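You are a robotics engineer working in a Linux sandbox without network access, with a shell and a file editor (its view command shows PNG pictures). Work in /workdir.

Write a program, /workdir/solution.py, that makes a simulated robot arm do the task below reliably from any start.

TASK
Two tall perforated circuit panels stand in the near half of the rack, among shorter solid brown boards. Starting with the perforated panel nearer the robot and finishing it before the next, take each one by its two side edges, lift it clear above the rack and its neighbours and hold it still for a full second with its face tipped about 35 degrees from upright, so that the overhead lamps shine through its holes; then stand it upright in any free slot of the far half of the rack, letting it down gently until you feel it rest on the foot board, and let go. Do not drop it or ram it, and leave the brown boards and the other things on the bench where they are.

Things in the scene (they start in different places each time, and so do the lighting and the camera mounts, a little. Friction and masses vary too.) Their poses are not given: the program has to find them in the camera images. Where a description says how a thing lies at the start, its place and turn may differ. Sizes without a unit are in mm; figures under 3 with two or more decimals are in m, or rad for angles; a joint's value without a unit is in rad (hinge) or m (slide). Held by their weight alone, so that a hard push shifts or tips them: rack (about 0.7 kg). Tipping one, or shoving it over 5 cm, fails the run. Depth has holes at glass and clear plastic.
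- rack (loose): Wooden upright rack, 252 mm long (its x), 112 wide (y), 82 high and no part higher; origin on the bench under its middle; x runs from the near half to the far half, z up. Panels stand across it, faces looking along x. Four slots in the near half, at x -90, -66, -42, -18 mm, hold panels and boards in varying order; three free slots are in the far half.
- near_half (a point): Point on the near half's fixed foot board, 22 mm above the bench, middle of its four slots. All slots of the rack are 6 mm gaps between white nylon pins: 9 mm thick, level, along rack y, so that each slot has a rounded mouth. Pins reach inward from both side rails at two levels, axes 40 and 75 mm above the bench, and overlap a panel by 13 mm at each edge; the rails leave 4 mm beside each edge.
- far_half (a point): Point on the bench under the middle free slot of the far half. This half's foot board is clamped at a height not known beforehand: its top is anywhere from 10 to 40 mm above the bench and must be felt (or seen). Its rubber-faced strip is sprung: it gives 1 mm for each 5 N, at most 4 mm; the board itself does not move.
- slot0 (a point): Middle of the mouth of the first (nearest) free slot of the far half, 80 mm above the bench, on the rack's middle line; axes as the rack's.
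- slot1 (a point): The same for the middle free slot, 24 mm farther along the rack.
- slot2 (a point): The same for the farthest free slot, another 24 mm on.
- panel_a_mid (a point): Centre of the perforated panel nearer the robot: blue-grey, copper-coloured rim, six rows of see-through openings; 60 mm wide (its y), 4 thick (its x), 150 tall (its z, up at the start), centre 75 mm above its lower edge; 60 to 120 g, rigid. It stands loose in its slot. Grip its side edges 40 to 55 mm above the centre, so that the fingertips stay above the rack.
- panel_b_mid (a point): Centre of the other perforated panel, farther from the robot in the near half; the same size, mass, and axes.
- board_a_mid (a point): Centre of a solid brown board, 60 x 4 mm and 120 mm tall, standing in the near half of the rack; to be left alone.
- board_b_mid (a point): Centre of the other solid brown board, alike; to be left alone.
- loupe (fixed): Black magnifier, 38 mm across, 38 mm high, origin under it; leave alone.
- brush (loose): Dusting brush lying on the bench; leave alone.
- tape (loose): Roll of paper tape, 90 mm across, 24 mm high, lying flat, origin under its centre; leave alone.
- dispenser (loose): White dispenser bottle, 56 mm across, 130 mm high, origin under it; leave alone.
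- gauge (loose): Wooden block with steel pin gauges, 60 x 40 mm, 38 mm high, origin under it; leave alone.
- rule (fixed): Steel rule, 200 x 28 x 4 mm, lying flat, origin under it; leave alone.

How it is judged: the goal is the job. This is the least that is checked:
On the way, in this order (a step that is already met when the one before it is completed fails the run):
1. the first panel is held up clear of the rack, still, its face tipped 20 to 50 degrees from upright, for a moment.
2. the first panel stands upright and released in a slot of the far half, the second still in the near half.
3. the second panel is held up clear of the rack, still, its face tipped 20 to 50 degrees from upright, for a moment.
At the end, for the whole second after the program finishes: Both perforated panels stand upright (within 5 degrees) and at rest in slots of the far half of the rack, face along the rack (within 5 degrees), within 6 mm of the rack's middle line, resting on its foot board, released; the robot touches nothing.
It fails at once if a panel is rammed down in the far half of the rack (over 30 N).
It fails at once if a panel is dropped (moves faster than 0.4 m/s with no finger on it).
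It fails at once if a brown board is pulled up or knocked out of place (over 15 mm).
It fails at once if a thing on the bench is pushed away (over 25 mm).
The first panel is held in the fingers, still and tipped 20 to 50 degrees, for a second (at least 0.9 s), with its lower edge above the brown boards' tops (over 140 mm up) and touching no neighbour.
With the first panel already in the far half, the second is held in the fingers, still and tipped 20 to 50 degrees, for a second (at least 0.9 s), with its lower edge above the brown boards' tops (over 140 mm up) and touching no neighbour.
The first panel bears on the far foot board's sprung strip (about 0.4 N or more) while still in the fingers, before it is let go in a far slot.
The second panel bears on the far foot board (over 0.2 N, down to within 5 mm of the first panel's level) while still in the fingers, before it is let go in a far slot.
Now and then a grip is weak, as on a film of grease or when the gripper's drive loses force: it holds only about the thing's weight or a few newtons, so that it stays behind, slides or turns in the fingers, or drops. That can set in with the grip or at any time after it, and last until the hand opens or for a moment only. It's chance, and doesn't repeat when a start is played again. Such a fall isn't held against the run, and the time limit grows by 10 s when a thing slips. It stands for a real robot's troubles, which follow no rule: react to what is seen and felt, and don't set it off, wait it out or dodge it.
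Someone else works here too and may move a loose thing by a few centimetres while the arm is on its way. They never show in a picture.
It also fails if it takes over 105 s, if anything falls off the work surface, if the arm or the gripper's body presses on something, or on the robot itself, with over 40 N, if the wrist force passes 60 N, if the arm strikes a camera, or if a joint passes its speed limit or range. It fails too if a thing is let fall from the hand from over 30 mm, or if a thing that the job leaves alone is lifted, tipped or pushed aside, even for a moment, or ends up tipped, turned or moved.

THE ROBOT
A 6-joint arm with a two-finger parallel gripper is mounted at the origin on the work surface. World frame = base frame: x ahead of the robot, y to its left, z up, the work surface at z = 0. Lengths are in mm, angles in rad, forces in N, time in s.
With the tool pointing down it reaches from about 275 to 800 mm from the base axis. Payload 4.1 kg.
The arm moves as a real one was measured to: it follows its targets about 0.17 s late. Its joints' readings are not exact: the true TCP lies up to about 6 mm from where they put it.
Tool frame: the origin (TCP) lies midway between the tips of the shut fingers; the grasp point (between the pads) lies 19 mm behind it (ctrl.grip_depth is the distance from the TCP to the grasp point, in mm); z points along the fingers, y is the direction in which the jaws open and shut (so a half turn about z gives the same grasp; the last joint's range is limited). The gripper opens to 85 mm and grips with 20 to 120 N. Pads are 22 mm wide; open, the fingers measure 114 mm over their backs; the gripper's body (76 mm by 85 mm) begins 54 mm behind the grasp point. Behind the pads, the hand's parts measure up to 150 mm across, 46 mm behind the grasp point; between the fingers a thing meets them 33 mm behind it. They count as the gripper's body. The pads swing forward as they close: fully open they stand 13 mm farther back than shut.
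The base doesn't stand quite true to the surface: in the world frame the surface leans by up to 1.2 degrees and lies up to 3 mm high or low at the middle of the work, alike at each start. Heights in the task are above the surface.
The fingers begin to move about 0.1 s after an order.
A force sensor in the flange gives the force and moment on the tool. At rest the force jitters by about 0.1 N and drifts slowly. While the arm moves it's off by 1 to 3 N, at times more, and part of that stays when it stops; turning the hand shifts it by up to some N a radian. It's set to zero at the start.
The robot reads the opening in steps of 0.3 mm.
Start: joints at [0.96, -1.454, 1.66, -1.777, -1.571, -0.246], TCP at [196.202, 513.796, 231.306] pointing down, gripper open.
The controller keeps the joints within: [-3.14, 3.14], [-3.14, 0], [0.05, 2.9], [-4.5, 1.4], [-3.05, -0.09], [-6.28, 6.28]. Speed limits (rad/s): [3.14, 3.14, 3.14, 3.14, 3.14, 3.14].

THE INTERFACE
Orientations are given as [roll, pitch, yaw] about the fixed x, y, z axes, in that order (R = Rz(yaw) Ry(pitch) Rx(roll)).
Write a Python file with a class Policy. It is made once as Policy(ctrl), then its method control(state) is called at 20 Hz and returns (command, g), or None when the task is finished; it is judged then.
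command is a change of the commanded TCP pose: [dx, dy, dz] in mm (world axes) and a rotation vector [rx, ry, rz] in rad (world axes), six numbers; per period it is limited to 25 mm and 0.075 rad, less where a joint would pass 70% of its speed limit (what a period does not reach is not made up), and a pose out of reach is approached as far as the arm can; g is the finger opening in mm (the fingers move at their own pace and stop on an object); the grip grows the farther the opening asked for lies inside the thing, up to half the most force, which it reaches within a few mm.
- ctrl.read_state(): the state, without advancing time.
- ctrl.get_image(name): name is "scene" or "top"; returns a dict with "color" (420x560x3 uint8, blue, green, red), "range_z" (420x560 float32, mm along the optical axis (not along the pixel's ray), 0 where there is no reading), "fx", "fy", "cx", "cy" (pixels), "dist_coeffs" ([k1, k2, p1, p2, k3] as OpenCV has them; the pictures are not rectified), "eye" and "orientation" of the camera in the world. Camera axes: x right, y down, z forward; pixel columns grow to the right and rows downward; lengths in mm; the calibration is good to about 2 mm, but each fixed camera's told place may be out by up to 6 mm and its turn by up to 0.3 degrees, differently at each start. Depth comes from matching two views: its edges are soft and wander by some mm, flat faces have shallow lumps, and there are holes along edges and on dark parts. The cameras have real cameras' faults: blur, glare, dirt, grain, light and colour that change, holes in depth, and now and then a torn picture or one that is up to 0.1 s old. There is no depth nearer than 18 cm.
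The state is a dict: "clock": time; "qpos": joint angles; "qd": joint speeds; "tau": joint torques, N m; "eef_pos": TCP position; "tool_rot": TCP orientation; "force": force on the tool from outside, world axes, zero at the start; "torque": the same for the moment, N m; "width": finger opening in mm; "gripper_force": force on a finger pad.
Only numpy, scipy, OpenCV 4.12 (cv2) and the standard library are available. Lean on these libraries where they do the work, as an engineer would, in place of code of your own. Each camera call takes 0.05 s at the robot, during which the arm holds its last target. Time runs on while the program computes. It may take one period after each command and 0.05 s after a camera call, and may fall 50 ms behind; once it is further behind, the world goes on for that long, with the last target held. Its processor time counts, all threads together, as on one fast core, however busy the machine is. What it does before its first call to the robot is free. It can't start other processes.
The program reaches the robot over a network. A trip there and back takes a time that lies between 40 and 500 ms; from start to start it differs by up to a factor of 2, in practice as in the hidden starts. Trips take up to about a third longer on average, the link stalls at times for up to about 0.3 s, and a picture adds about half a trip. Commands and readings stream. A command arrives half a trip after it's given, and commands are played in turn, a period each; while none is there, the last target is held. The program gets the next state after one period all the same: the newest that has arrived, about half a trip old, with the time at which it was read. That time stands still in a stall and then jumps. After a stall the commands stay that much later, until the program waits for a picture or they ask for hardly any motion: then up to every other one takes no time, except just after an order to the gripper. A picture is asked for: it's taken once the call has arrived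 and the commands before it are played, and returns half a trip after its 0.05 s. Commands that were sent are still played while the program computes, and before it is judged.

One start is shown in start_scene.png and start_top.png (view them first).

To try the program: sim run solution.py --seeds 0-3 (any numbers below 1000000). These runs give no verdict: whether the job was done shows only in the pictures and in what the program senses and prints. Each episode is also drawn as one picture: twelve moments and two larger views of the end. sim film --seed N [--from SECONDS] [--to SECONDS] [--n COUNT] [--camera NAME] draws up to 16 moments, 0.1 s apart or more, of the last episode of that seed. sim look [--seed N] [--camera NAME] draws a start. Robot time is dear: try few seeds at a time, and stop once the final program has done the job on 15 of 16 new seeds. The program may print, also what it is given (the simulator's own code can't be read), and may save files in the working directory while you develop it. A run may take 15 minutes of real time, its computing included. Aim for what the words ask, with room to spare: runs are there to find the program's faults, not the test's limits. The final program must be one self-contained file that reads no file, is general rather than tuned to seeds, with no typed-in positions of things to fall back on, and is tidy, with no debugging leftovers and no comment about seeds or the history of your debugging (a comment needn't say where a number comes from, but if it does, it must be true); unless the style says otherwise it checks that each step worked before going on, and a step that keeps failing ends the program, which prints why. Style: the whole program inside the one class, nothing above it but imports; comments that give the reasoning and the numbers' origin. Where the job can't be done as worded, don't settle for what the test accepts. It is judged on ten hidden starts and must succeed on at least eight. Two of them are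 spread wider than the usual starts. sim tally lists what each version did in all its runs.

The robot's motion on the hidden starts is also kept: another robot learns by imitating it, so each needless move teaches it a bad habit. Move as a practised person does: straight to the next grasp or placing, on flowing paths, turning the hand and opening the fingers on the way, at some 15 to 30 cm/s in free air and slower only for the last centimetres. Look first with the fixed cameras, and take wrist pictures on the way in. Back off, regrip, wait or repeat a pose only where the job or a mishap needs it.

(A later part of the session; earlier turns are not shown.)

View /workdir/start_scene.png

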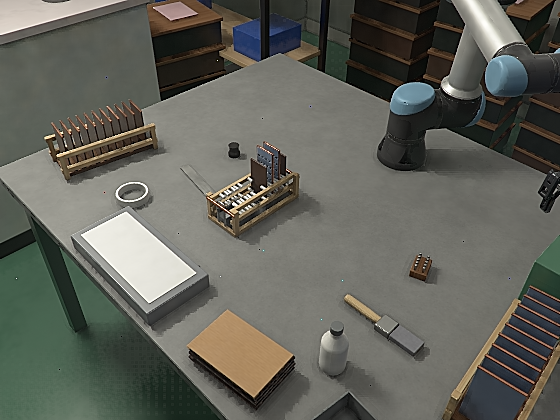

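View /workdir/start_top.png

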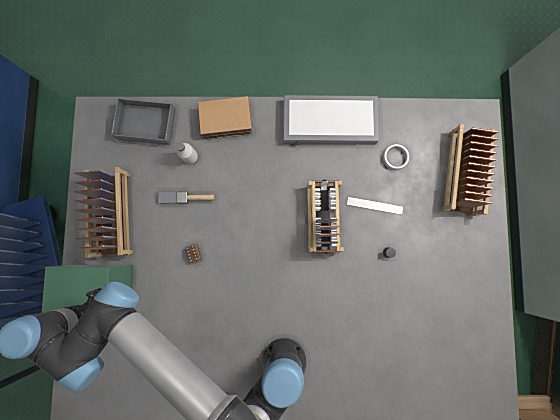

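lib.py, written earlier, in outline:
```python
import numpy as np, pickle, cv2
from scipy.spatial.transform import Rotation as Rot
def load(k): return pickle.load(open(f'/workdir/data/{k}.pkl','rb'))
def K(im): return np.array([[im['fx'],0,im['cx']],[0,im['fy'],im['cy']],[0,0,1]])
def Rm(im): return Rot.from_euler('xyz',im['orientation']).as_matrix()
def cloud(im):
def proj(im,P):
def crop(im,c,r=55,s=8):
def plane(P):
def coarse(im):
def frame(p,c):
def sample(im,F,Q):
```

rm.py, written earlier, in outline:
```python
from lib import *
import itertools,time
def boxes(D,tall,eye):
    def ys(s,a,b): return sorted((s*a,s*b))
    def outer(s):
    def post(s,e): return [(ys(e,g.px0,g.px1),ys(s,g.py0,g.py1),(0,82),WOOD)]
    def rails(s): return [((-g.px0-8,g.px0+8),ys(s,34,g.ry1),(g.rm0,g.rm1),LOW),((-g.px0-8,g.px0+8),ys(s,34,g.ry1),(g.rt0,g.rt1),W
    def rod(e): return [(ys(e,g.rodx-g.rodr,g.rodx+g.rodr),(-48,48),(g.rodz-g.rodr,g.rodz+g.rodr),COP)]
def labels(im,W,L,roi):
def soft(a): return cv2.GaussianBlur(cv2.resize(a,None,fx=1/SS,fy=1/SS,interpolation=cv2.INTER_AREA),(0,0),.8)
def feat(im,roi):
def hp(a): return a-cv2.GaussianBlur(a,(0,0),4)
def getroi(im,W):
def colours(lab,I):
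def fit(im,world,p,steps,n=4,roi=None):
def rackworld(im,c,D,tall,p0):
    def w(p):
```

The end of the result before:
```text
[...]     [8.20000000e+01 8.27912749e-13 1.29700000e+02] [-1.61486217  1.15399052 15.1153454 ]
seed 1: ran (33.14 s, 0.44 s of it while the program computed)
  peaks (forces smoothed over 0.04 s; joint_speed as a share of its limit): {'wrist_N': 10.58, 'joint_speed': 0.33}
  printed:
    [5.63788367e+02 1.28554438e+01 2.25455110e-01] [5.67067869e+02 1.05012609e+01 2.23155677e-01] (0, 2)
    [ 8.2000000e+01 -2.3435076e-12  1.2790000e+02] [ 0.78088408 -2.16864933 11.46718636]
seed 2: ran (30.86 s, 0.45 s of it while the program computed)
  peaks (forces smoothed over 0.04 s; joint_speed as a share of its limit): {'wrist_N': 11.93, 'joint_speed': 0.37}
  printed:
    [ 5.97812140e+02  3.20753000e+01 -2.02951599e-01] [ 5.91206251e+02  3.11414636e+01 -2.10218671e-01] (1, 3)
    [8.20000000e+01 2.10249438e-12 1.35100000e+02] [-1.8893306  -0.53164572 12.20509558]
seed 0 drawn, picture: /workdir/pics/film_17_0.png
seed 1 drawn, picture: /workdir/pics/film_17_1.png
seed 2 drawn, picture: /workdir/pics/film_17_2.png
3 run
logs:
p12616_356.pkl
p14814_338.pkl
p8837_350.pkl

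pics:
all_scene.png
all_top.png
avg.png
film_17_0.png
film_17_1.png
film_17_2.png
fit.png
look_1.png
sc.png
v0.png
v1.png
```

```bash
cd /workdir; cat > a4.py <<'E'
from lib import *
import glob
np.set_printoptions(precision=2,suppress=True,linewidth=200)
V=[]
for f in sorted(glob.glob('logs/p*')):
    log,pics=pickle.load(open(f,'rb'))
    row=[]
    for tag,im,st,p,R in pics[2:]:
        if tag in('goscene','holdscene','untiltscene','gotop'):
            c=crop(im,p-[0,0,20 if 'go' in tag else 60],60,4); row.append(c[:,:480])
    V.append(np.hstack(row))
cv2.imwrite('pics/v.png',np.vstack(V))
for i,(tag,st,p,g) in enumerate(log):
    if (tag in('close','touch','open') and i%2==0) or i%5==0: print(tag,round(st['clock'],2),p,st['eef_pos']-p,st['force'],st['torque']*100,round(st['width'],1),round(st['gripper_force'],1))
E
python3 a4.py
```

View /workdir/pics/v.png

View /workdir/pics/film_17_0.png

```text
 0.0 [196.2  513.8  231.31] [0. 0. 0.] [0. 0. 0.] [-0.02  0.17  0.13] 85.5 0.0
go 1.3 [204.71 501.76 231.08] [-8.51 12.03  0.23] [-0.1   0.1   0.01] [-0.49 -0.15 -0.41] 85.5 0.0
go 1.56 [239.75 452.25 230.13] [-39.91  56.39   1.03] [-0.76  1.12 -0.7 ] [9.94 7.11 0.64] 84.9 0.0
go 1.82 [279.34 396.3  229.06] [-53.49  76.33   1.54] [ 0.38  0.67 -1.62] [ 0.72 -1.55 -0.66] 84.9 0.0
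go 2.06 [318.92 340.35 227.99] [-57.01  81.76   1.71] [-0.11 -1.13 -1.27] [ 1.24 -0.32  0.52] 84.9 0.0
go 2.31 [358.51 284.39 226.92] [-57.16  82.08   1.68] [-0.22 -0.22  0.12] [-1.67 -1.05 -1.86] 84.9 0.0
go 2.52 [398.1  228.44 225.85] [-62.49  89.63   1.77] [-1.23 -0.88  0.36] [-2.83  0.15 -0.84] 84.9 0.0
go 2.82 [437.69 172.49 224.78] [-55.96  80.43   1.56] [-2.96 -1.87 -1.24] [ 1.16 -1.23 -6.23] 84.9 0.0
go 3.06 [477.28 116.54 223.71] [-57.33  82.37   1.61] [-2.26 -1.56  0.29] [-0.56 -1.41 -2.78] 84.9 0.0
go 3.3 [514.87  63.43 220.48] [-56.71  81.43   3.85] [-1.9  -2.16  0.61] [-1.07 -2.63 -2.09] 84.9 0.0
go 3.54 [528.76  44.11 196.61] [-32.66  47.07  26.44] [-0.71 -0.6   0.3 ] [-6.23 -4.64 -3.72] 84.9 0.0
go 3.8 [528.93  44.01 187.32] [-5.07  7.36 21.68] [-1.77 -1.19  1.64] [-12.08  -9.22  -4.53] 84.9 0.0
down 4.74 [528.93  44.01 187.27] [-0.   -0.    0.05] [-1.85 -1.18  0.99] [-1.5  -0.74 -2.06] 84.9 0.0
down 4.97 [528.96  44.05 180.75] [-0.03 -0.04  6.57] [-1.44 -1.11  1.31] [-3.38  0.18 -1.05] 84.9 0.0
down 5.24 [529.05  44.15 162.95] [-0.05 -0.13 22.06] [-2.58 -1.24  0.87] [-3.64 -1.17 -3.45] 84.9 0.0
down 5.5 [529.15  44.27 144.2 ] [-0.06 -0.17 27.02] [-3.13 -1.53  0.36] [-1.81 -1.28 -3.31] 84.9 0.0
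down 5.71 [529.23  44.35 129.48] [-0.07 -0.17 26.47] [-1.56 -2.13  0.79] [-1.64  0.27 -1.07] 84.9 0.0
close 5.99 [529.24  44.37 127.32] [-0.04 -0.06  8.59] [-2.49 -1.24  0.09] [-0.74 -1.74 -2.7 ] 84.9 0.0
close 6.03 [529.24  44.37 127.32] [-0.05 -0.04  6.79] [-1.86 -0.93  0.14] [-2.18 -1.47 -1.16] 84.9 0.0
close 6.13 [529.24  44.37 127.32] [-0.03 -0.02  2.66] [-2.27 -1.45  0.03] [-1.6  -0.01 -2.79] 84.9 0.0
close 6.24 [529.24  44.37 127.32] [-0.04  0.    0.79] [-1.74 -1.59  0.09] [-1.43 -0.3  -2.93] 84.9 0.0
close 6.33 [529.24  44.37 127.32] [-0.02 -0.    0.26] [-1.22 -2.1  -0.13] [-0.04 -1.08 -1.8 ] 76.1 0.0
close 6.44 [529.24  44.37 127.32] [ 0.   -0.02  0.08] [-1.71 -1.69  0.54] [-2.15 -0.11 -1.27] 61.2 0.1
close 6.49 [529.24  44.37 127.32] [ 0.27 -0.04  0.41] [-3.05 -2.02  4.86] [ 9.9  23.39 -1.8 ] 58.7 62.9
close 6.53 [529.24  44.37 127.32] [ 0.23 -0.04  0.39] [-2.83 -1.98  5.19] [ 7.43 24.45 -1.92] 58.7 62.9
close 6.65 [529.24  44.37 127.32] [ 0.23 -0.03  0.4 ] [-3.12 -2.06  4.95] [ 6.21 25.06 -2.01] 58.7 62.9
close 6.74 [529.24  44.37 127.32] [ 0.23 -0.03  0.4 ] [-3.25 -1.95  5.23] [ 6.03 23.74 -0.74] 58.7 62.9
close 6.82 [529.24  44.37 127.32] [ 0.23 -0.04  0.4 ] [-3.04 -1.72  5.14] [ 5.88 23.38 -2.57] 58.7 62.9
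close 6.95 [529.24  44.37 127.32] [ 0.23 -0.03  0.4 ] [-3.07 -1.95  4.82] [ 5.73 24.1  -1.96] 58.7 62.9
lift 7.34 [529.24  44.37 127.38] [ 0.23 -0.03  0.34] [-3.55 -1.88  4.95] [ 6.48 24.16 -3.65] 58.7 62.9
lift 7.59 [529.2   44.32 134.84] [ 0.26  0.01 -7.11] [-3.3  -1.77  5.13] [ 6.66 24.32 -0.52] 58.7 62.9
lift 7.83 [529.07  44.18 158.88] [  0.05   0.18 -28.89] [-2.28 -2.01 -1.61] [-0.24 -1.5  -3.4 ] 58.7 64.2
lift 8.09 [528.83  43.9  205.53] [  0.24   0.36 -59.73] [-2.71 -1.09 -0.58] [-1.61 -2.17 -2.17] 58.7 64.2
lift 8.35 [528.55  43.58 259.1 ] [  0.58   0.42 -76.3 ] [-2.42 -0.86 -1.34] [-1.64 -3.24 -3.54] 58.7 64.2
lift 8.59 [533.99  42.14 300.5 ] [ -4.84   1.52 -68.02] [-1.18 -1.67 -2.63] [ 1.2  -1.32 -1.22] 58.7 64.2
lift 8.81 [557.25  37.24 303.99] [-27.25   5.9  -27.2 ] [-1.95 -2.26 -0.2 ] [-0.61  0.28 -2.43] 58.7 64.2
lift 9.06 [583.57  31.75 300.97] [-40.65   8.51   1.04] [-2.43 -1.41  0.04] [ 2.72 17.66 -2.67] 58.7 64.2
lift 9.32 [606.86  26.89 298.3 ] [-37.41   7.83   3.6 ] [-2.28 -1.19 -0.72] [10.98 52.36 -2.29] 58.7 64.2
lift 9.59 [612.52  25.71 297.65] [-15.74   3.32   1.18] [-2.74 -1.53 -1.37] [16.48 85.3  -2.14] 58.7 64.2
hold 9.84 [612.52  25.71 297.65] [-2.09  0.44 -0.32] [-3.1  -1.29 -1.59] [ 21.02 103.68  -2.98] 58.7 64.2
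hold 10.09 [612.52  25.71 297.65] [-0.18  0.04 -0.21] [-2.83 -1.55 -1.7 ] [ 22.2  105.2   -3.46] 58.7 64.2
hold 11.0 [612.52  25.71 297.65] [-0.05  0.01 -0.18] [-2.8  -1.4  -1.99] [ 23.65 106.45  -1.94] 58.7 64.2
untilt 11.26 [616.61  24.86 296.32] [-4.13  0.86  1.16] [-2.83 -1.6  -1.85] [ 23.72 105.66  -1.65] 58.7 64.2
untilt 11.52 [633.42  21.37 290.86] [-19.62   4.08   6.09] [-2.96 -1.44 -2.11] [ 23.41 109.15  -1.1 ] 58.7 64.2
untilt 11.74 [652.41  17.44 284.68] [-29.46   6.2    9.37] [-3.14 -0.12 -0.5 ] [18.15 94.6  -4.12] 58.7 64.2
untilt 12.02 [669.25  13.98 275.07] [-26.12   5.44  12.7 ] [-2.91 -1.26 -1.47] [10.13 56.31 -2.72] 58.7 64.2
untilt 12.25 [673.48  13.3  245.49] [-12.9    2.46  36.21] [-1.62 -1.59 -1.04] [ 3.08 19.33 -4.22] 58.7 64.2
untilt 12.51 [673.64  13.49 213.63] [-1.61 -0.1  49.16] [-1.05 -2.22 -0.22] [-2.41 -3.34 -2.52] 58.7 64.2
untilt 12.77 [673.68  13.54 205.89] [-0.08 -0.12 23.14] [-1.98 -1.06 -0.74] [-1.76 -1.75 -3.56] 58.7 64.2
untilt 13.03 [673.68  13.54 205.89] [-0.11 -0.    2.55] [-2.14 -1.05 -1.03] [-1.43 -2.13 -1.02] 58.7 64.2
creep 13.63 [673.68  13.54 205.89] [-0.04  0.01 -0.12] [-2.27 -1.76 -0.3 ] [-1.11 -1.44 -3.38] 58.7 64.2
creep 13.9 [673.69  13.55 204.39] [-0.05  0.    1.38] [-2.37 -1.58 -0.68] [-1.02 -3.5  -3.44] 58.7 64.2
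creep 14.13 [673.7   13.56 202.89] [-0.05 -0.    2.18] [-2.26 -1.34 -0.56] [ 0.22 -0.68 -3.12] 58.7 64.2
creep 14.4 [673.71  13.57 201.39] [-0.05 -0.    2.12] [-2.03 -1.31 -0.62] [-1.71 -1.99 -3.4 ] 58.7 64.2
creep 14.63 [673.71  13.57 199.89] [-0.06 -0.    2.22] [-1.84 -0.97 -0.34] [-2.94 -0.31 -1.67] 58.7 64.2
creep 14.88 [673.72  13.58 198.39] [-0.05 -0.01  2.28] [-2.2  -1.23 -0.92] [-1.   -0.58 -2.68] 58.7 64.2
creep 15.14 [673.73  13.59 196.89] [-0.05 -0.01  2.17] [-2.53 -0.8  -0.5 ] [-1.94 -1.57 -3.74] 58.7 64.2
creep 15.39 [673.74  13.6  195.39] [-0.06 -0.    2.17] [-2.21 -0.94 -0.24] [-2.16 -1.18 -3.96] 58.7 64.2
creep 15.64 [673.75  13.61 193.89] [-0.06 -0.01  2.17] [-2.58 -0.83  0.08] [-1.95 -3.1  -2.29] 58.7 64.2
creep 15.9 [673.75  13.62 192.39] [-0.06 -0.    2.13] [-2.43 -0.2  -0.39] [-2.22 -2.77 -3.37] 58.7 64.2
creep 16.13 [673.76  13.63 190.89] [-0.06 -0.    2.23] [-2.71 -0.93 -0.29] [-3.38 -1.09 -2.49] 58.7 64.2
creep 16.38 [673.77  13.64 189.39] [-0.06 -0.    2.23] [-2.39 -1.3  -0.5 ] [-1.63 -1.85 -2.89] 58.7 64.2
creep 16.64 [673.78  13.65 187.89] [-0.06  0.    2.17] [-2.15 -1.24 -0.68] [-1.93 -1.8  -3.7 ] 58.7 64.2
creep 16.79 [673.78  13.66 186.39] [-0.07 -0.    2.77] [-2.14 -1.83 -1.04] [-0.11 -1.1  -3.51] 58.7 64.2
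creep 17.12 [673.79  13.66 184.89] [-0.07 -0.    2.48] [-2.17 -1.2  -1.03] [-0.95 -3.3  -1.82] 58.7 64.2
creep 17.39 [673.8   13.67 183.39] [-0.07 -0.01  2.56] [-2.45 -1.36 -1.02] [-0.45 -1.55 -3.88] 58.7 64.2
creep 17.63 [673.81  13.68 181.89] [-0.07 -0.01  2.62] [-2.18 -1.75 -1.19] [ 0.31 -3.5  -2.51] 58.7 64.2
creep 17.88 [673.82  13.69 180.39] [-0.07 -0.01  2.63] [-2.51 -1.39 -1.  ] [-1.1  -1.38 -2.55] 58.7 64.2
creep 18.13 [673.82  13.7  178.89] [-0.07 -0.    2.63] [-2.14 -1.06 -0.5 ] [-1.54 -2.87 -4.15] 58.7 64.2
creep 18.39 [673.83  13.71 177.39] [-0.07 -0.01  2.58] [-2.29 -0.54 -0.29] [-3.98 -1.36 -2.48] 58.7 64.2
creep 18.64 [673.84  13.72 175.89] [-0.07 -0.01  2.58] [-2.4  -0.73 -0.56] [-2.56 -1.71 -2.01] 58.7 64.2
creep 18.9 [673.85  13.73 174.39] [-0.07 -0.    2.52] [-2.3  -0.58 -0.76] [-2.18 -3.72 -2.3 ] 58.7 64.2
creep 19.14 [673.85  13.74 172.89] [-0.07 -0.    2.58] [-2.58 -0.92 -0.94] [-2.98 -2.26 -3.51] 58.7 64.2
creep 19.38 [673.86  13.75 171.39] [-0.07 -0.01  2.83] [-1.82 -1.05 -1.1 ] [-0.72 -2.63 -2.33] 58.7 64.2
creep 19.65 [673.87  13.75 169.89] [-0.07 -0.    2.83] [-2.52 -0.9  -0.93] [-1.95 -2.07 -3.49] 58.7 64.2
creep 19.89 [673.88  13.76 168.39] [-0.08 -0.    2.87] [-2.56 -1.2  -1.27] [-0.99 -0.35 -1.94] 58.7 64.2
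creep 20.14 [673.89  13.77 166.89] [-0.07 -0.01  2.88] [-2.24 -1.15 -1.22] [-0.58 -1.65 -4.11] 58.7 64.2
creep 20.38 [673.89  13.78 165.39] [-0.08 -0.01  2.93] [-2.72 -1.4  -1.44] [-0.9  -2.03 -3.67] 58.7 64.2
creep 20.64 [673.9   13.79 163.89] [-0.08 -0.    2.87] [-2.18 -1.4  -1.21] [-0.82 -2.31 -2.35] 58.7 64.2
creep 20.88 [673.91  13.8  162.39] [-0.08 -0.    2.93] [-2.47 -1.46 -1.06] [-0.05 -2.52 -2.15] 58.7 64.2
creep 21.14 [673.92  13.81 160.89] [-0.07 -0.01  2.88] [-2.21 -0.62 -1.16] [-0.36 -0.85 -3.78] 58.7 64.2
creep 21.38 [673.92  13.82 159.39] [-0.08 -0.    2.93] [-2.04 -0.95 -1.23] [-1.79 -1.53 -3.9 ] 58.7 64.2
creep 21.63 [673.93  13.83 157.89] [-0.08 -0.01  2.92] [-2.21 -1.54 -0.6 ] [ 1.05 -0.41 -2.33] 58.7 64.2
creep 21.88 [673.94  13.84 156.39] [-0.08 -0.01  2.98] [-1.73 -2.19 -0.48] [-0.62 -2.86 -4.  ] 58.7 64.2
creep 22.12 [673.95  13.84 154.89] [-0.08 -0.    2.98] [-1.71 -1.62 -0.46] [-0.38 -0.24 -0.63] 58.7 64.2
creep 22.39 [673.96  13.85 153.39] [-0.08 -0.    2.88] [-1.65 -1.8  -0.4 ] [-1.46 -0.51 -2.07] 58.7 64.2
creep 22.64 [673.96  13.86 151.89] [-0.08 -0.    2.88] [-2.43 -2.17 -0.61] [-0.34 -2.15 -3.28] 58.7 64.2
creep 22.88 [673.97  13.87 150.39] [-0.08 -0.01  2.98] [-2.44 -1.31 -0.75] [-3.09 -2.81 -2.42] 58.7 64.2
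creep 23.14 [673.98  13.88 148.89] [-0.08 -0.    2.88] [-2.69 -1.67  0.29] [-2.6  -2.21 -2.41] 58.7 64.2
creep 23.39 [673.99  13.89 147.39] [-0.08 -0.    2.88] [-2.7  -0.97 -0.33] [-1.6  -1.75 -3.35] 58.7 64.2
creep 23.63 [674.    13.9  145.89] [-0.08 -0.    2.92] [-2.81 -1.38 -0.22] [-2.77 -2.46 -3.38] 58.7 64.2
creep 23.89 [674.    13.91 144.39] [-0.09  0.    2.87] [-2.43 -1.61  0.48] [-3.11 -1.53 -2.51] 58.7 64.2
creep 24.14 [674.01  13.92 142.89] [-0.09 -0.    2.87] [-1.78 -1.    0.27] [-3.37 -2.25 -2.36] 58.7 64.2
creep 24.4 [674.02  13.93 141.39] [-0.09 -0.    2.83] [-2.07 -1.89 -0.48] [-1.79 -1.42 -1.6 ] 58.7 64.2
creep 24.63 [674.03  13.93 139.89] [-0.09 -0.01  2.93] [-2.12 -1.6  -0.18] [-0.28  0.09 -3.08] 58.7 64.2
creep 24.89 [674.03  13.94 138.39] [-0.09 -0.01  2.88] [-1.75 -2.25 -0.24] [-1.57 -1.52 -1.32] 58.7 64.2
creep 25.06 [674.04  13.95 136.89] [-0.09 -0.    3.38] [-2.18 -1.78 -0.83] [-1.22 -0.23 -3.36] 58.7 64.2
creep 25.39 [674.05  13.96 135.39] [-0.09 -0.01  2.88] [-2.28 -1.33 -1.14] [ 0.21 -1.84 -2.44] 58.7 64.2
creep 25.64 [674.06  13.97 133.89] [ 0.01 -0.02  3.09] [-2.98 -1.48  2.44] [ 0.59  7.89 -0.77] 58.7 64.2
touch 25.83 [674.06  13.98 132.99] [ 0.13 -0.05  3.16] [-2.87 -1.68  5.19] [ 1.63 24.53 -1.21] 58.7 64.5
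touch 25.9 [674.06  13.98 132.99] [ 0.18 -0.06  2.87] [-2.77 -1.97  6.21] [ 3.32 28.08 -1.38] 58.7 64.5
touch 25.94 [674.06  13.98 132.99] [ 0.21 -0.06  2.69] [-2.88 -1.78  7.07] [ 2.93 33.17 -0.32] 58.7 64.6
touch 26.01 [674.06  13.98 132.99] [ 0.25 -0.07  2.41] [-2.91 -1.36  8.13] [ 2.07 37.11 -1.09] 58.7 64.7
touch 26.12 [674.06  13.98 132.99] [ 0.33 -0.08  1.94] [-3.01 -2.16  9.87] [ 3.56 44.58 -1.03] 58.7 64.8
touch 26.24 [674.06  13.98 132.99] [ 0.41 -0.09  1.45] [-3.28 -1.97 11.43] [ 3.72 53.03 -0.4 ] 58.7 64.9
touch 26.35 [674.06  13.98 132.99] [ 0.44 -0.1   1.3 ] [-3.76 -2.15 11.94] [ 4.43 57.67 -2.91] 58.7 65.0
touch 26.37 [674.06  13.98 132.99] [ 0.44 -0.1   1.29] [-3.96 -2.12 11.52] [ 3.64 57.88 -2.95] 58.7 65.0
touch 26.37 [674.06  13.98 132.99] [ 0.44 -0.1   1.29] [-3.96 -2.12 11.52] [ 3.64 57.88 -2.95] 58.7 65.0
touch 26.55 [674.06  13.98 132.99] [ 0.46 -0.1   1.25] [-3.94 -2.18 11.71] [ 6.33 59.47 -1.09] 58.7 65.0
touch 26.63 [674.06  13.98 132.99] [ 0.46 -0.1   1.25] [-3.99 -2.21 12.01] [ 6.08 58.41 -2.04] 58.7 65.0
touch 26.74 [674.06  13.98 132.99] [ 0.46 -0.1   1.25] [-3.82 -2.48 12.01] [ 6.18 57.37 -2.17] 58.7 65.0
open 27.22 [674.06  13.98 132.99] [ 0.46 -0.1   1.25] [-4.07 -2.11 11.76] [ 5.35 58.58 -2.  ] 58.7 65.0
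open 27.25 [674.06  13.98 132.99] [ 0.46 -0.1   1.25] [-3.9  -2.32 12.2 ] [ 5.93 58.61 -1.54] 58.7 65.0
open 27.3 [674.06  13.98 132.99] [ 0.46 -0.1   1.25] [-3.98 -2.29 12.01] [ 4.97 59.11 -3.46] 58.7 65.0
open 27.43 [674.06  13.98 132.99] [ 0.46 -0.1   1.25] [-3.98 -2.3  11.78] [ 5.41 58.55 -2.44] 58.7 65.0
open 27.52 [674.06  13.98 132.99] [ 0.13 -0.03  0.57] [-2.4  -1.86 -0.14] [-2.44  1.   -1.63] 66.8 0.0
open 27.63 [674.06  13.98 132.99] [-0.03 -0.    0.04] [-2.38 -1.83  0.08] [-1.59 -1.68 -1.44] 81.4 0.0
open 27.73 [674.06  13.98 132.99] [-0.02  0.    0.01] [-2.42 -1.68  0.57] [-1.47 -1.32 -2.69] 84.9 0.0
open 27.76 [674.06  13.98 132.99] [-0.02  0.01 -0.  ] [-2.18 -1.46  0.46] [-3.48 -1.5  -2.25] 84.9 0.0
open 27.83 [674.06  13.98 132.99] [-0.02  0.01 -0.  ] [-2.21 -1.55  0.53] [-2.06 -0.79 -3.23] 84.9 0.0
open 27.9 [674.06  13.98 132.99] [-0.02  0.   -0.  ] [-2.2  -1.75  0.31] [-1.47 -1.35 -1.91] 84.9 0.0
open 28.03 [674.06  13.97 133.59] [-0.02  0.01 -0.6 ] [-2.18 -1.63  0.24] [-1.41 -1.13 -1.35] 84.9 0.0
open 28.12 [674.04  13.95 137.18] [-0.    0.03 -4.18] [-2.3  -1.4   0.21] [-3.3  -2.07 -3.54] 84.9 0.0
open 28.22 [674.    13.9  145.75] [  0.04   0.08 -12.75] [-2.31 -1.92  0.26] [-1.26 -2.34 -3.1 ] 84.9 0.0
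open 28.28 [673.96  13.86 151.77] [  0.06   0.11 -18.69] [-2.52 -1.77  0.17] [-1.24 -1.45 -2.24] 84.9 0.0
open 28.32 [673.93  13.82 158.55] [  0.06   0.16 -25.26] [-2.28 -1.71  0.36] [-1.95 -1.69 -2.42] 84.9 0.0
open 28.36 [673.85  13.74 172.99] [  0.14   0.24 -39.33] [-2.23 -1.58  0.19] [-1.55 -0.95 -3.45] 84.9 0.0
open 28.51 [673.78  13.65 187.43] [  0.13   0.28 -47.95] [-1.85 -1.87 -1.32] [ 0.45 -0.22 -2.59] 84.9 0.0
open 28.62 [673.71  13.57 200.24] [  0.29   0.28 -52.56] [-1.89 -1.29 -0.89] [-1.05 -1.05 -2.75] 84.9 0.0
open 28.73 [673.67  13.52 208.81] [  0.23   0.3  -50.5 ] [-1.43 -1.08 -0.68] [-0.93 -2.16 -2.84] 84.9 0.0
open 28.77 [673.66  13.51 211.15] [  0.27   0.27 -46.57] [-2.44 -0.83 -0.35] [-1.55 -2.99 -3.04] 84.9 0.0
open 28.82 [673.65  13.5  212.39] [  0.3    0.23 -41.09] [-1.88 -1.31 -0.53] [-1.62 -1.4  -3.31] 84.9 0.0
open 28.93 [673.65  13.5  212.99] [  0.31   0.14 -27.96] [-2.63 -0.51 -0.79] [ 0.11 -1.94 -3.12] 84.9 0.0
open 29.01 [673.65  13.5  212.99] [  0.29   0.07 -17.53] [-1.88 -1.72 -0.1 ] [ 0.93 -1.69 -1.54] 84.9 0.0
open 29.11 [673.65  13.5  212.99] [ 0.23  0.02 -8.15] [-1.68 -2.21  0.11] [ 0.4  -1.96 -2.46] 84.9 0.0
```

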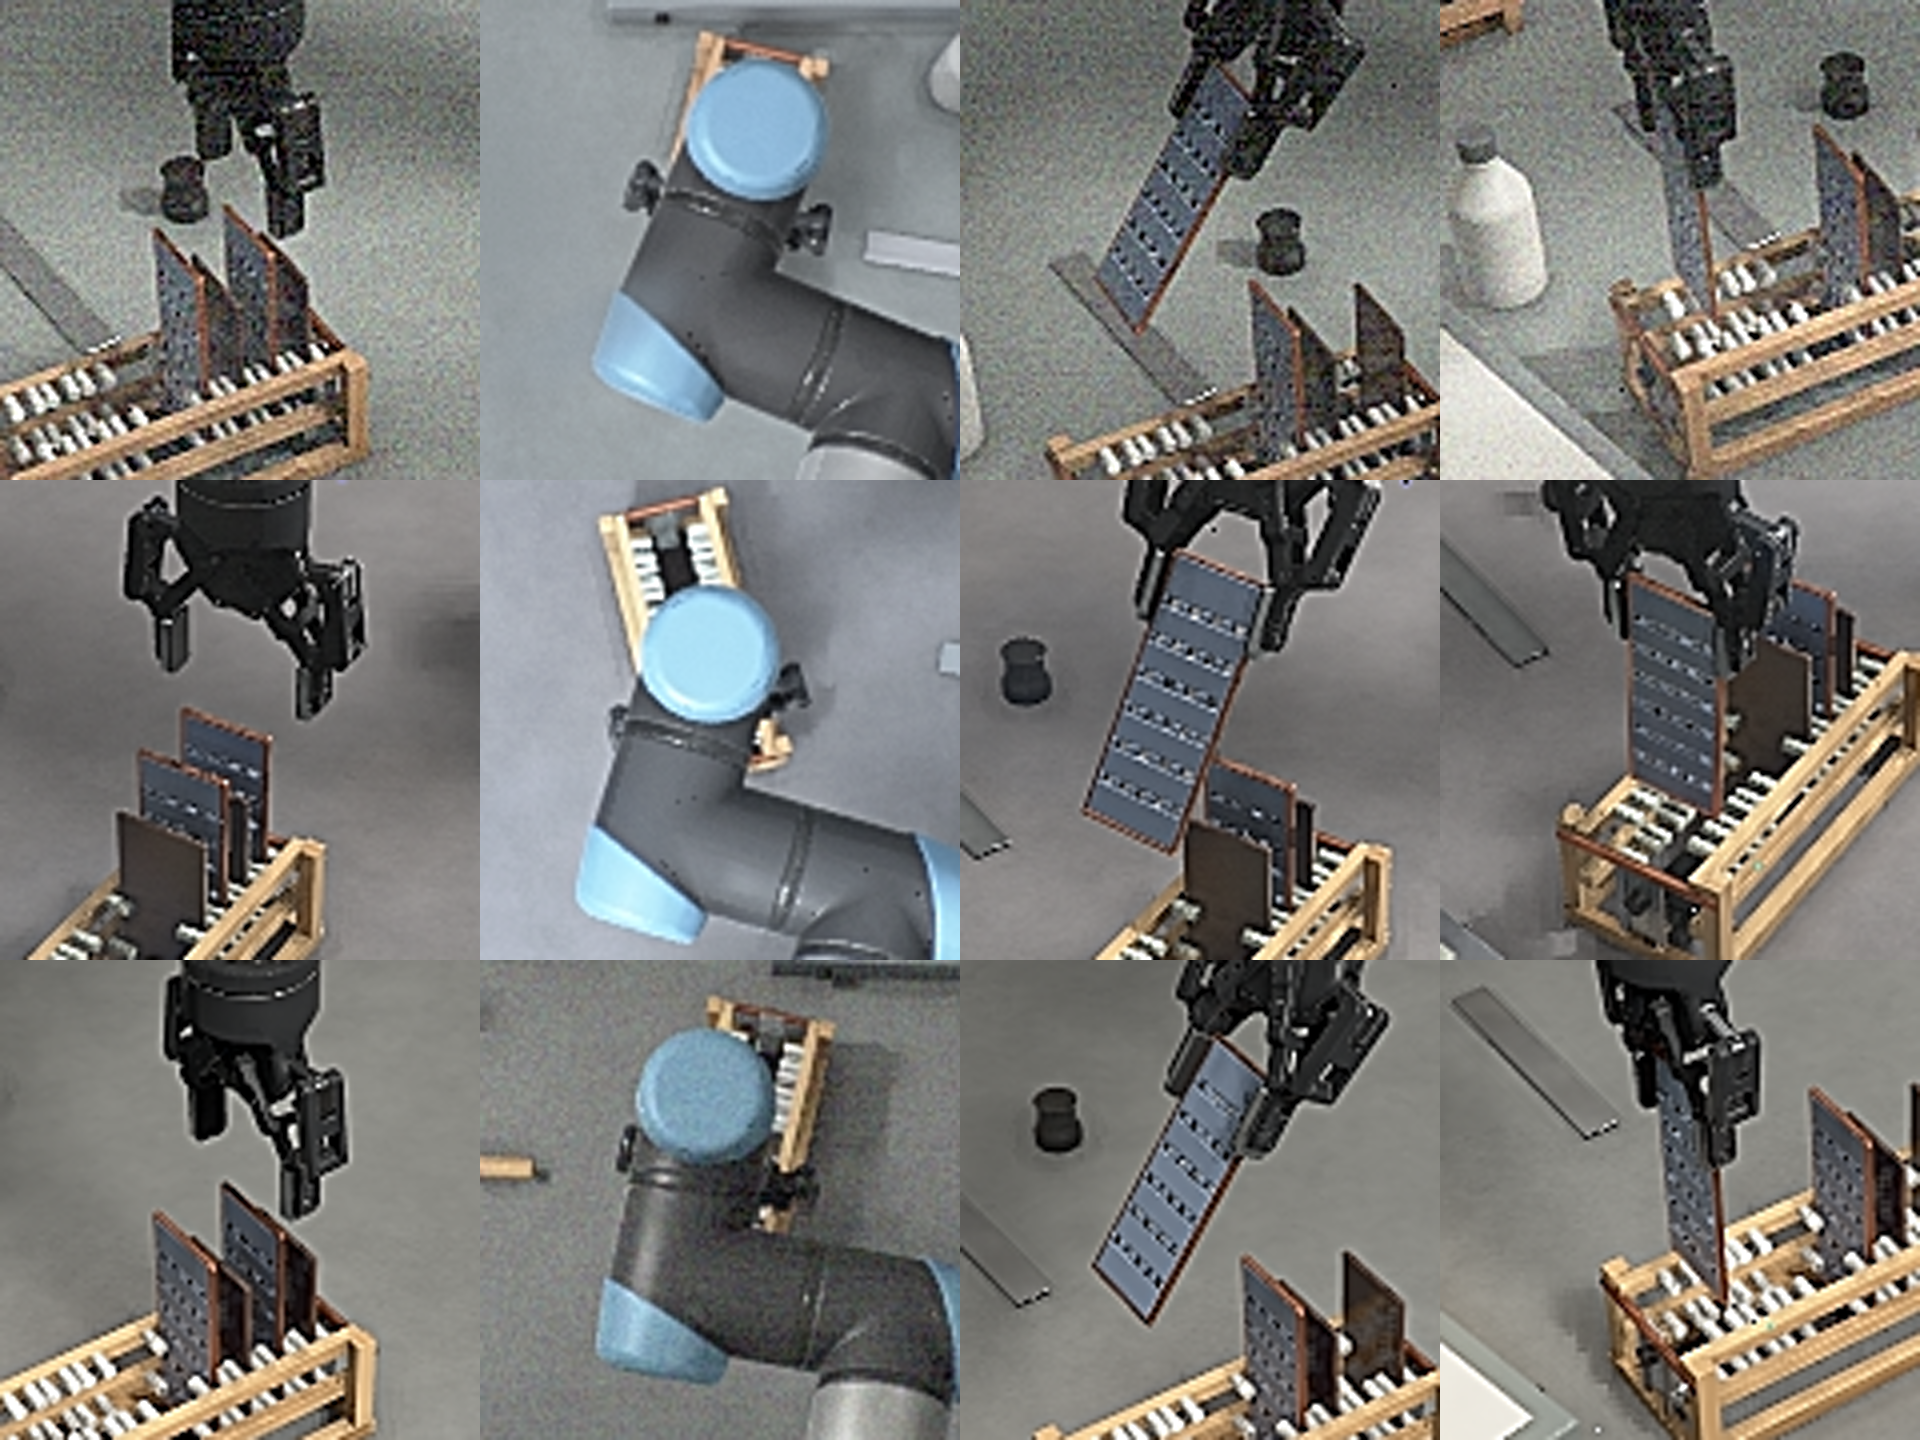

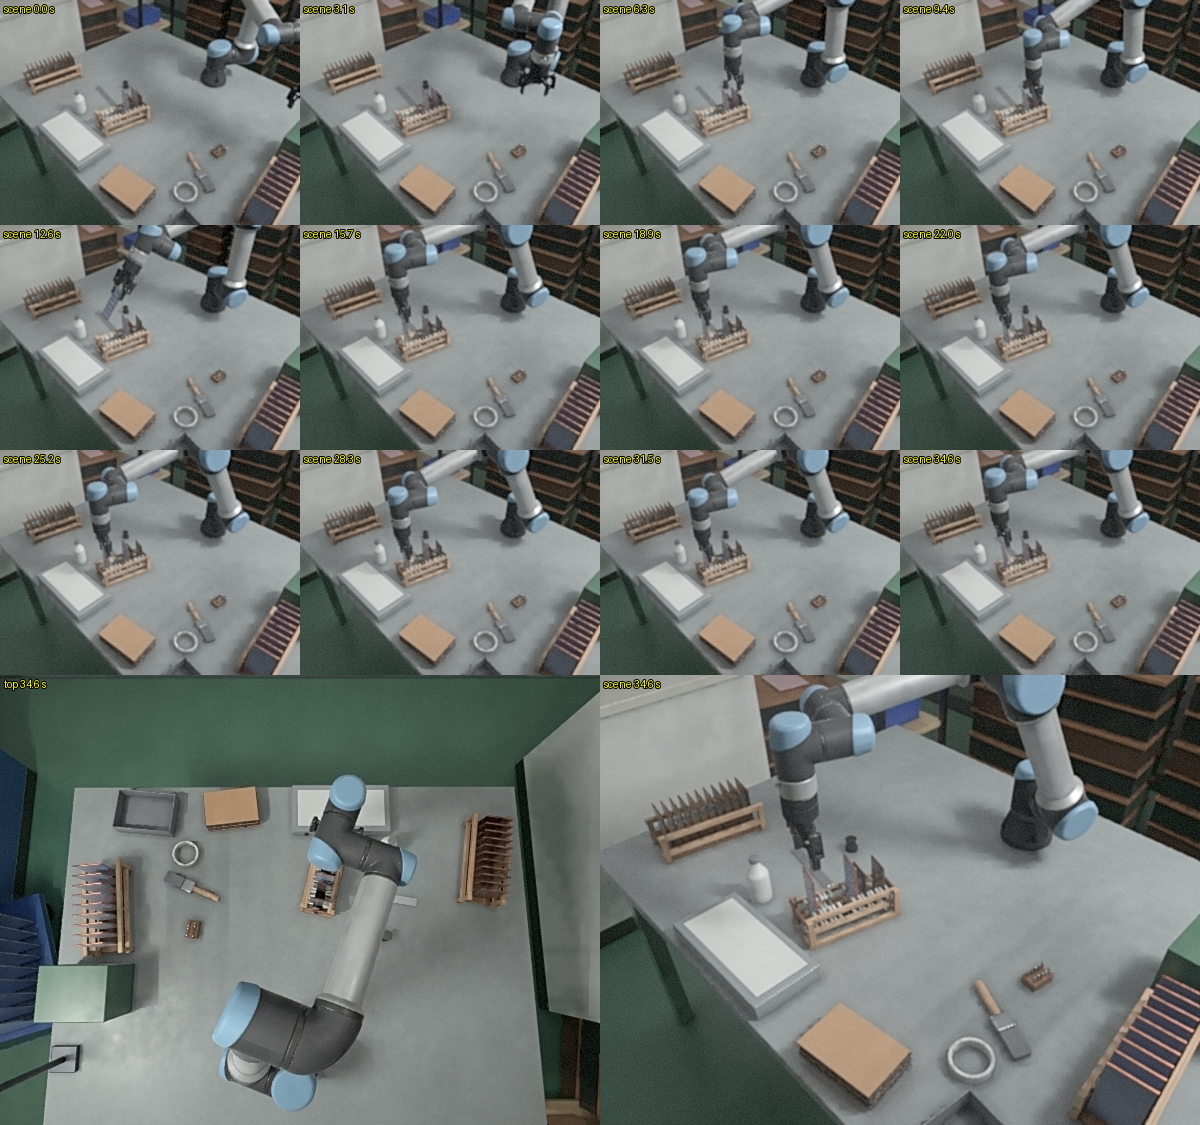

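```bash
cd /workdir; cat > a5.py <<'E'
from rm import *
import glob
np.set_printoptions(precision=2,suppress=True,linewidth=200)
G=dict(px=11,py0=42.5,py1=55,pz0=13,pz1=52,kx=16,ky0=58,ky1=75,kz0=52,kz1=105,bx=34,by=38,bz0=76,ix=14,iy0=40,iy1=60,iz0=48,iz1=66)
def hand(G,R,t,eye):
    g=type('o',(),G);B=[((-g.bx,g.bx),(-g.by,g.by),(-150,-g.bz0),0)]
    for s in(-1,1):
        ys=lambda a,b:sorted((s*a,s*b))
        B+=[((-g.px,g.px),ys(g.py0,g.py1),(-g.pz1,-g.pz0),0),((-g.kx,g.kx),ys(g.ky0,g.ky1),(-g.kz1,-g.kz0),0),((-g.ix,g.ix),ys(g.iy0,g.iy1),(-g.iz1,-g.iz0),0)]
    Q=np.concatenate([np.array(b[:3],float)[np.arange(3),CORN][FACE.reshape(6,4)] for b in B])
    return Q.reshape(-1,3)@R.T+t,np.ones(len(Q),int)
S=[]
for f in sorted(glob.glob('logs/p*')):
    log,pics=pickle.load(open(f,'rb'))
    top=pics[0][1];p,c,_=coarse2(top); p=fit(top,rackworld(top,c,D,(0,2),p),p,[1.5,1.5,.015],6)[0]
    for im in (top,pics[1][1]):
        c=plane(cloud(im)); p=fit(im,rackworld(im,c,D,(0,2),p),p,[1.5,1.5,.015],6)[0]
        R,t=frame(p,c); q=(cloud(im).reshape(-1,3)-t)@R
        k=(abs(q[:,0]-52)<28)&(abs(q[:,1])<8); print(f,t,'foot',np.percentile(q[k,2],[10,30,50,70]),k.sum())
    for tag,im,st,p,R in pics:
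        if tag=='goscene' or (tag=='openscene'): S.append([im,p,R,np.zeros(2),tag])
def W(im,p,R,v,G):
    return hand(G,R,p+Rm(im)[:,:2]@v[:2],None)
for it in range(10):
    Hs=np.eye(len(G))*3e2;bs=np.zeros(len(G));V=[]
    for s in S:
        im,p,R,v,tag=s
        roi=getroi(im,np.array([[x,y,z] for x in(-16,16) for y in(-75,75) for z in(-80,-5)])@R.T+p+Rm(im)[:,:2]@v)
        v,sc,roi,I,T,_,_=fit(im,lambda v:W(im,p,R,v,G),v,[1.5,1.5],4,roi); s[3]=v
        if it in(0,9):print(tag,v,sc)
        a=im['color'][roi[1]:roi[1]+roi[3],roi[0]:roi[0]+roi[2]]; a=cv2.resize(a,None,fx=4,fy=4,interpolation=cv2.INTER_CUBIC)
        cv2.drawContours(a,cv2.findContours(labels(im,*W(im,p,R,v,G),roi),cv2.RETR_LIST,cv2.CHAIN_APPROX_NONE)[0],-1,(0,0,255))
        b=np.zeros((360,320,3),np.uint8); a=a[:360,:320]; b[:a.shape[0],:a.shape[1]]=a; V.append(b)
        _,_,_,_,_,H,b=fit(im,lambda u:W(im,p,R,u,dict(zip(G,u[2:]))),np.r_[v,list(G.values())],np.ones(2+len(G)),1,roi)
        Sx=H[2:,:2]@np.linalg.inv(H[:2,:2]); Hs+=H[2:,2:]-Sx@H[:2,2:]; bs+=b[2:]-Sx@b[:2]
    Hs[3,3]+=1e9
    for n,x in zip(G,np.linalg.solve(Hs,bs)): G[n]=round(float(G[n]+x),1)
print(G)
cv2.imwrite('pics/v.png',np.hstack(V))
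E
OMP_NUM_THREADS=1 python3 a5.py
```

View /workdir/pics/v.png

```text
logs/p12616_356.pkl [605.19 -96.05   4.55] foot [24.82 27.38 28.62 30.24] 27
logs/p12616_356.pkl [599.35 -96.3    1.08] foot [52.22 55.24 56.82 59.54] 21
logs/p14814_338.pkl [563.79  12.86  -1.44] foot [17.26 20.74 21.66 23.21] 68
logs/p14814_338.pkl [566.99  10.56  -8.94] foot [36.08 37.31 40.86 44.74] 11
logs/p8837_350.pkl [597.92  32.07   5.49] foot [26.87 30.34 31.56 34.1 ] 64
logs/p8837_350.pkl [591.14  30.99  -5.11] foot [44.54 46.84 48.66 52.65] 30
goscene [ 1.7  -4.67] 0.016848450832630646
openscene [ 2.9  -3.73] 0.011307780248901556
goscene [ 0.59 -1.7 ] 0.08742427634850503
openscene [ 2.26 -0.57] 0.022366852753496036
goscene [ 5.94 -0.21] 0.04244061968757418
openscene [3.97 3.45] 0.02302924215261748
goscene [ 5.48 -4.98] 0.2177999305124425
openscene [ 5.07 -1.6 ] 0.29266303625664736
goscene [-0.95  6.64] 0.25022674852217874
openscene [-1.86  6.37] 0.1409773286362347
goscene [5.95 5.88] 0.315518485072938
openscene [5.74 8.01] 0.29731892278019
{'px': 8.8, 'py0': 40.2, 'py1': 51.2, 'pz0': 13.0, 'pz1': 52.0, 'kx': 11.3, 'ky0': 53.5, 'ky1': 70.3, 'kz0': 56.2, 'kz1': 107.9, 'bx': 24.7, 'by': 35.1, 'bz0': 85.0, 'ix': 12.5, 'iy0': 35.3, 'iy1': 55.3, 'iz0': 56.4, 'iz1': 74.7}
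```

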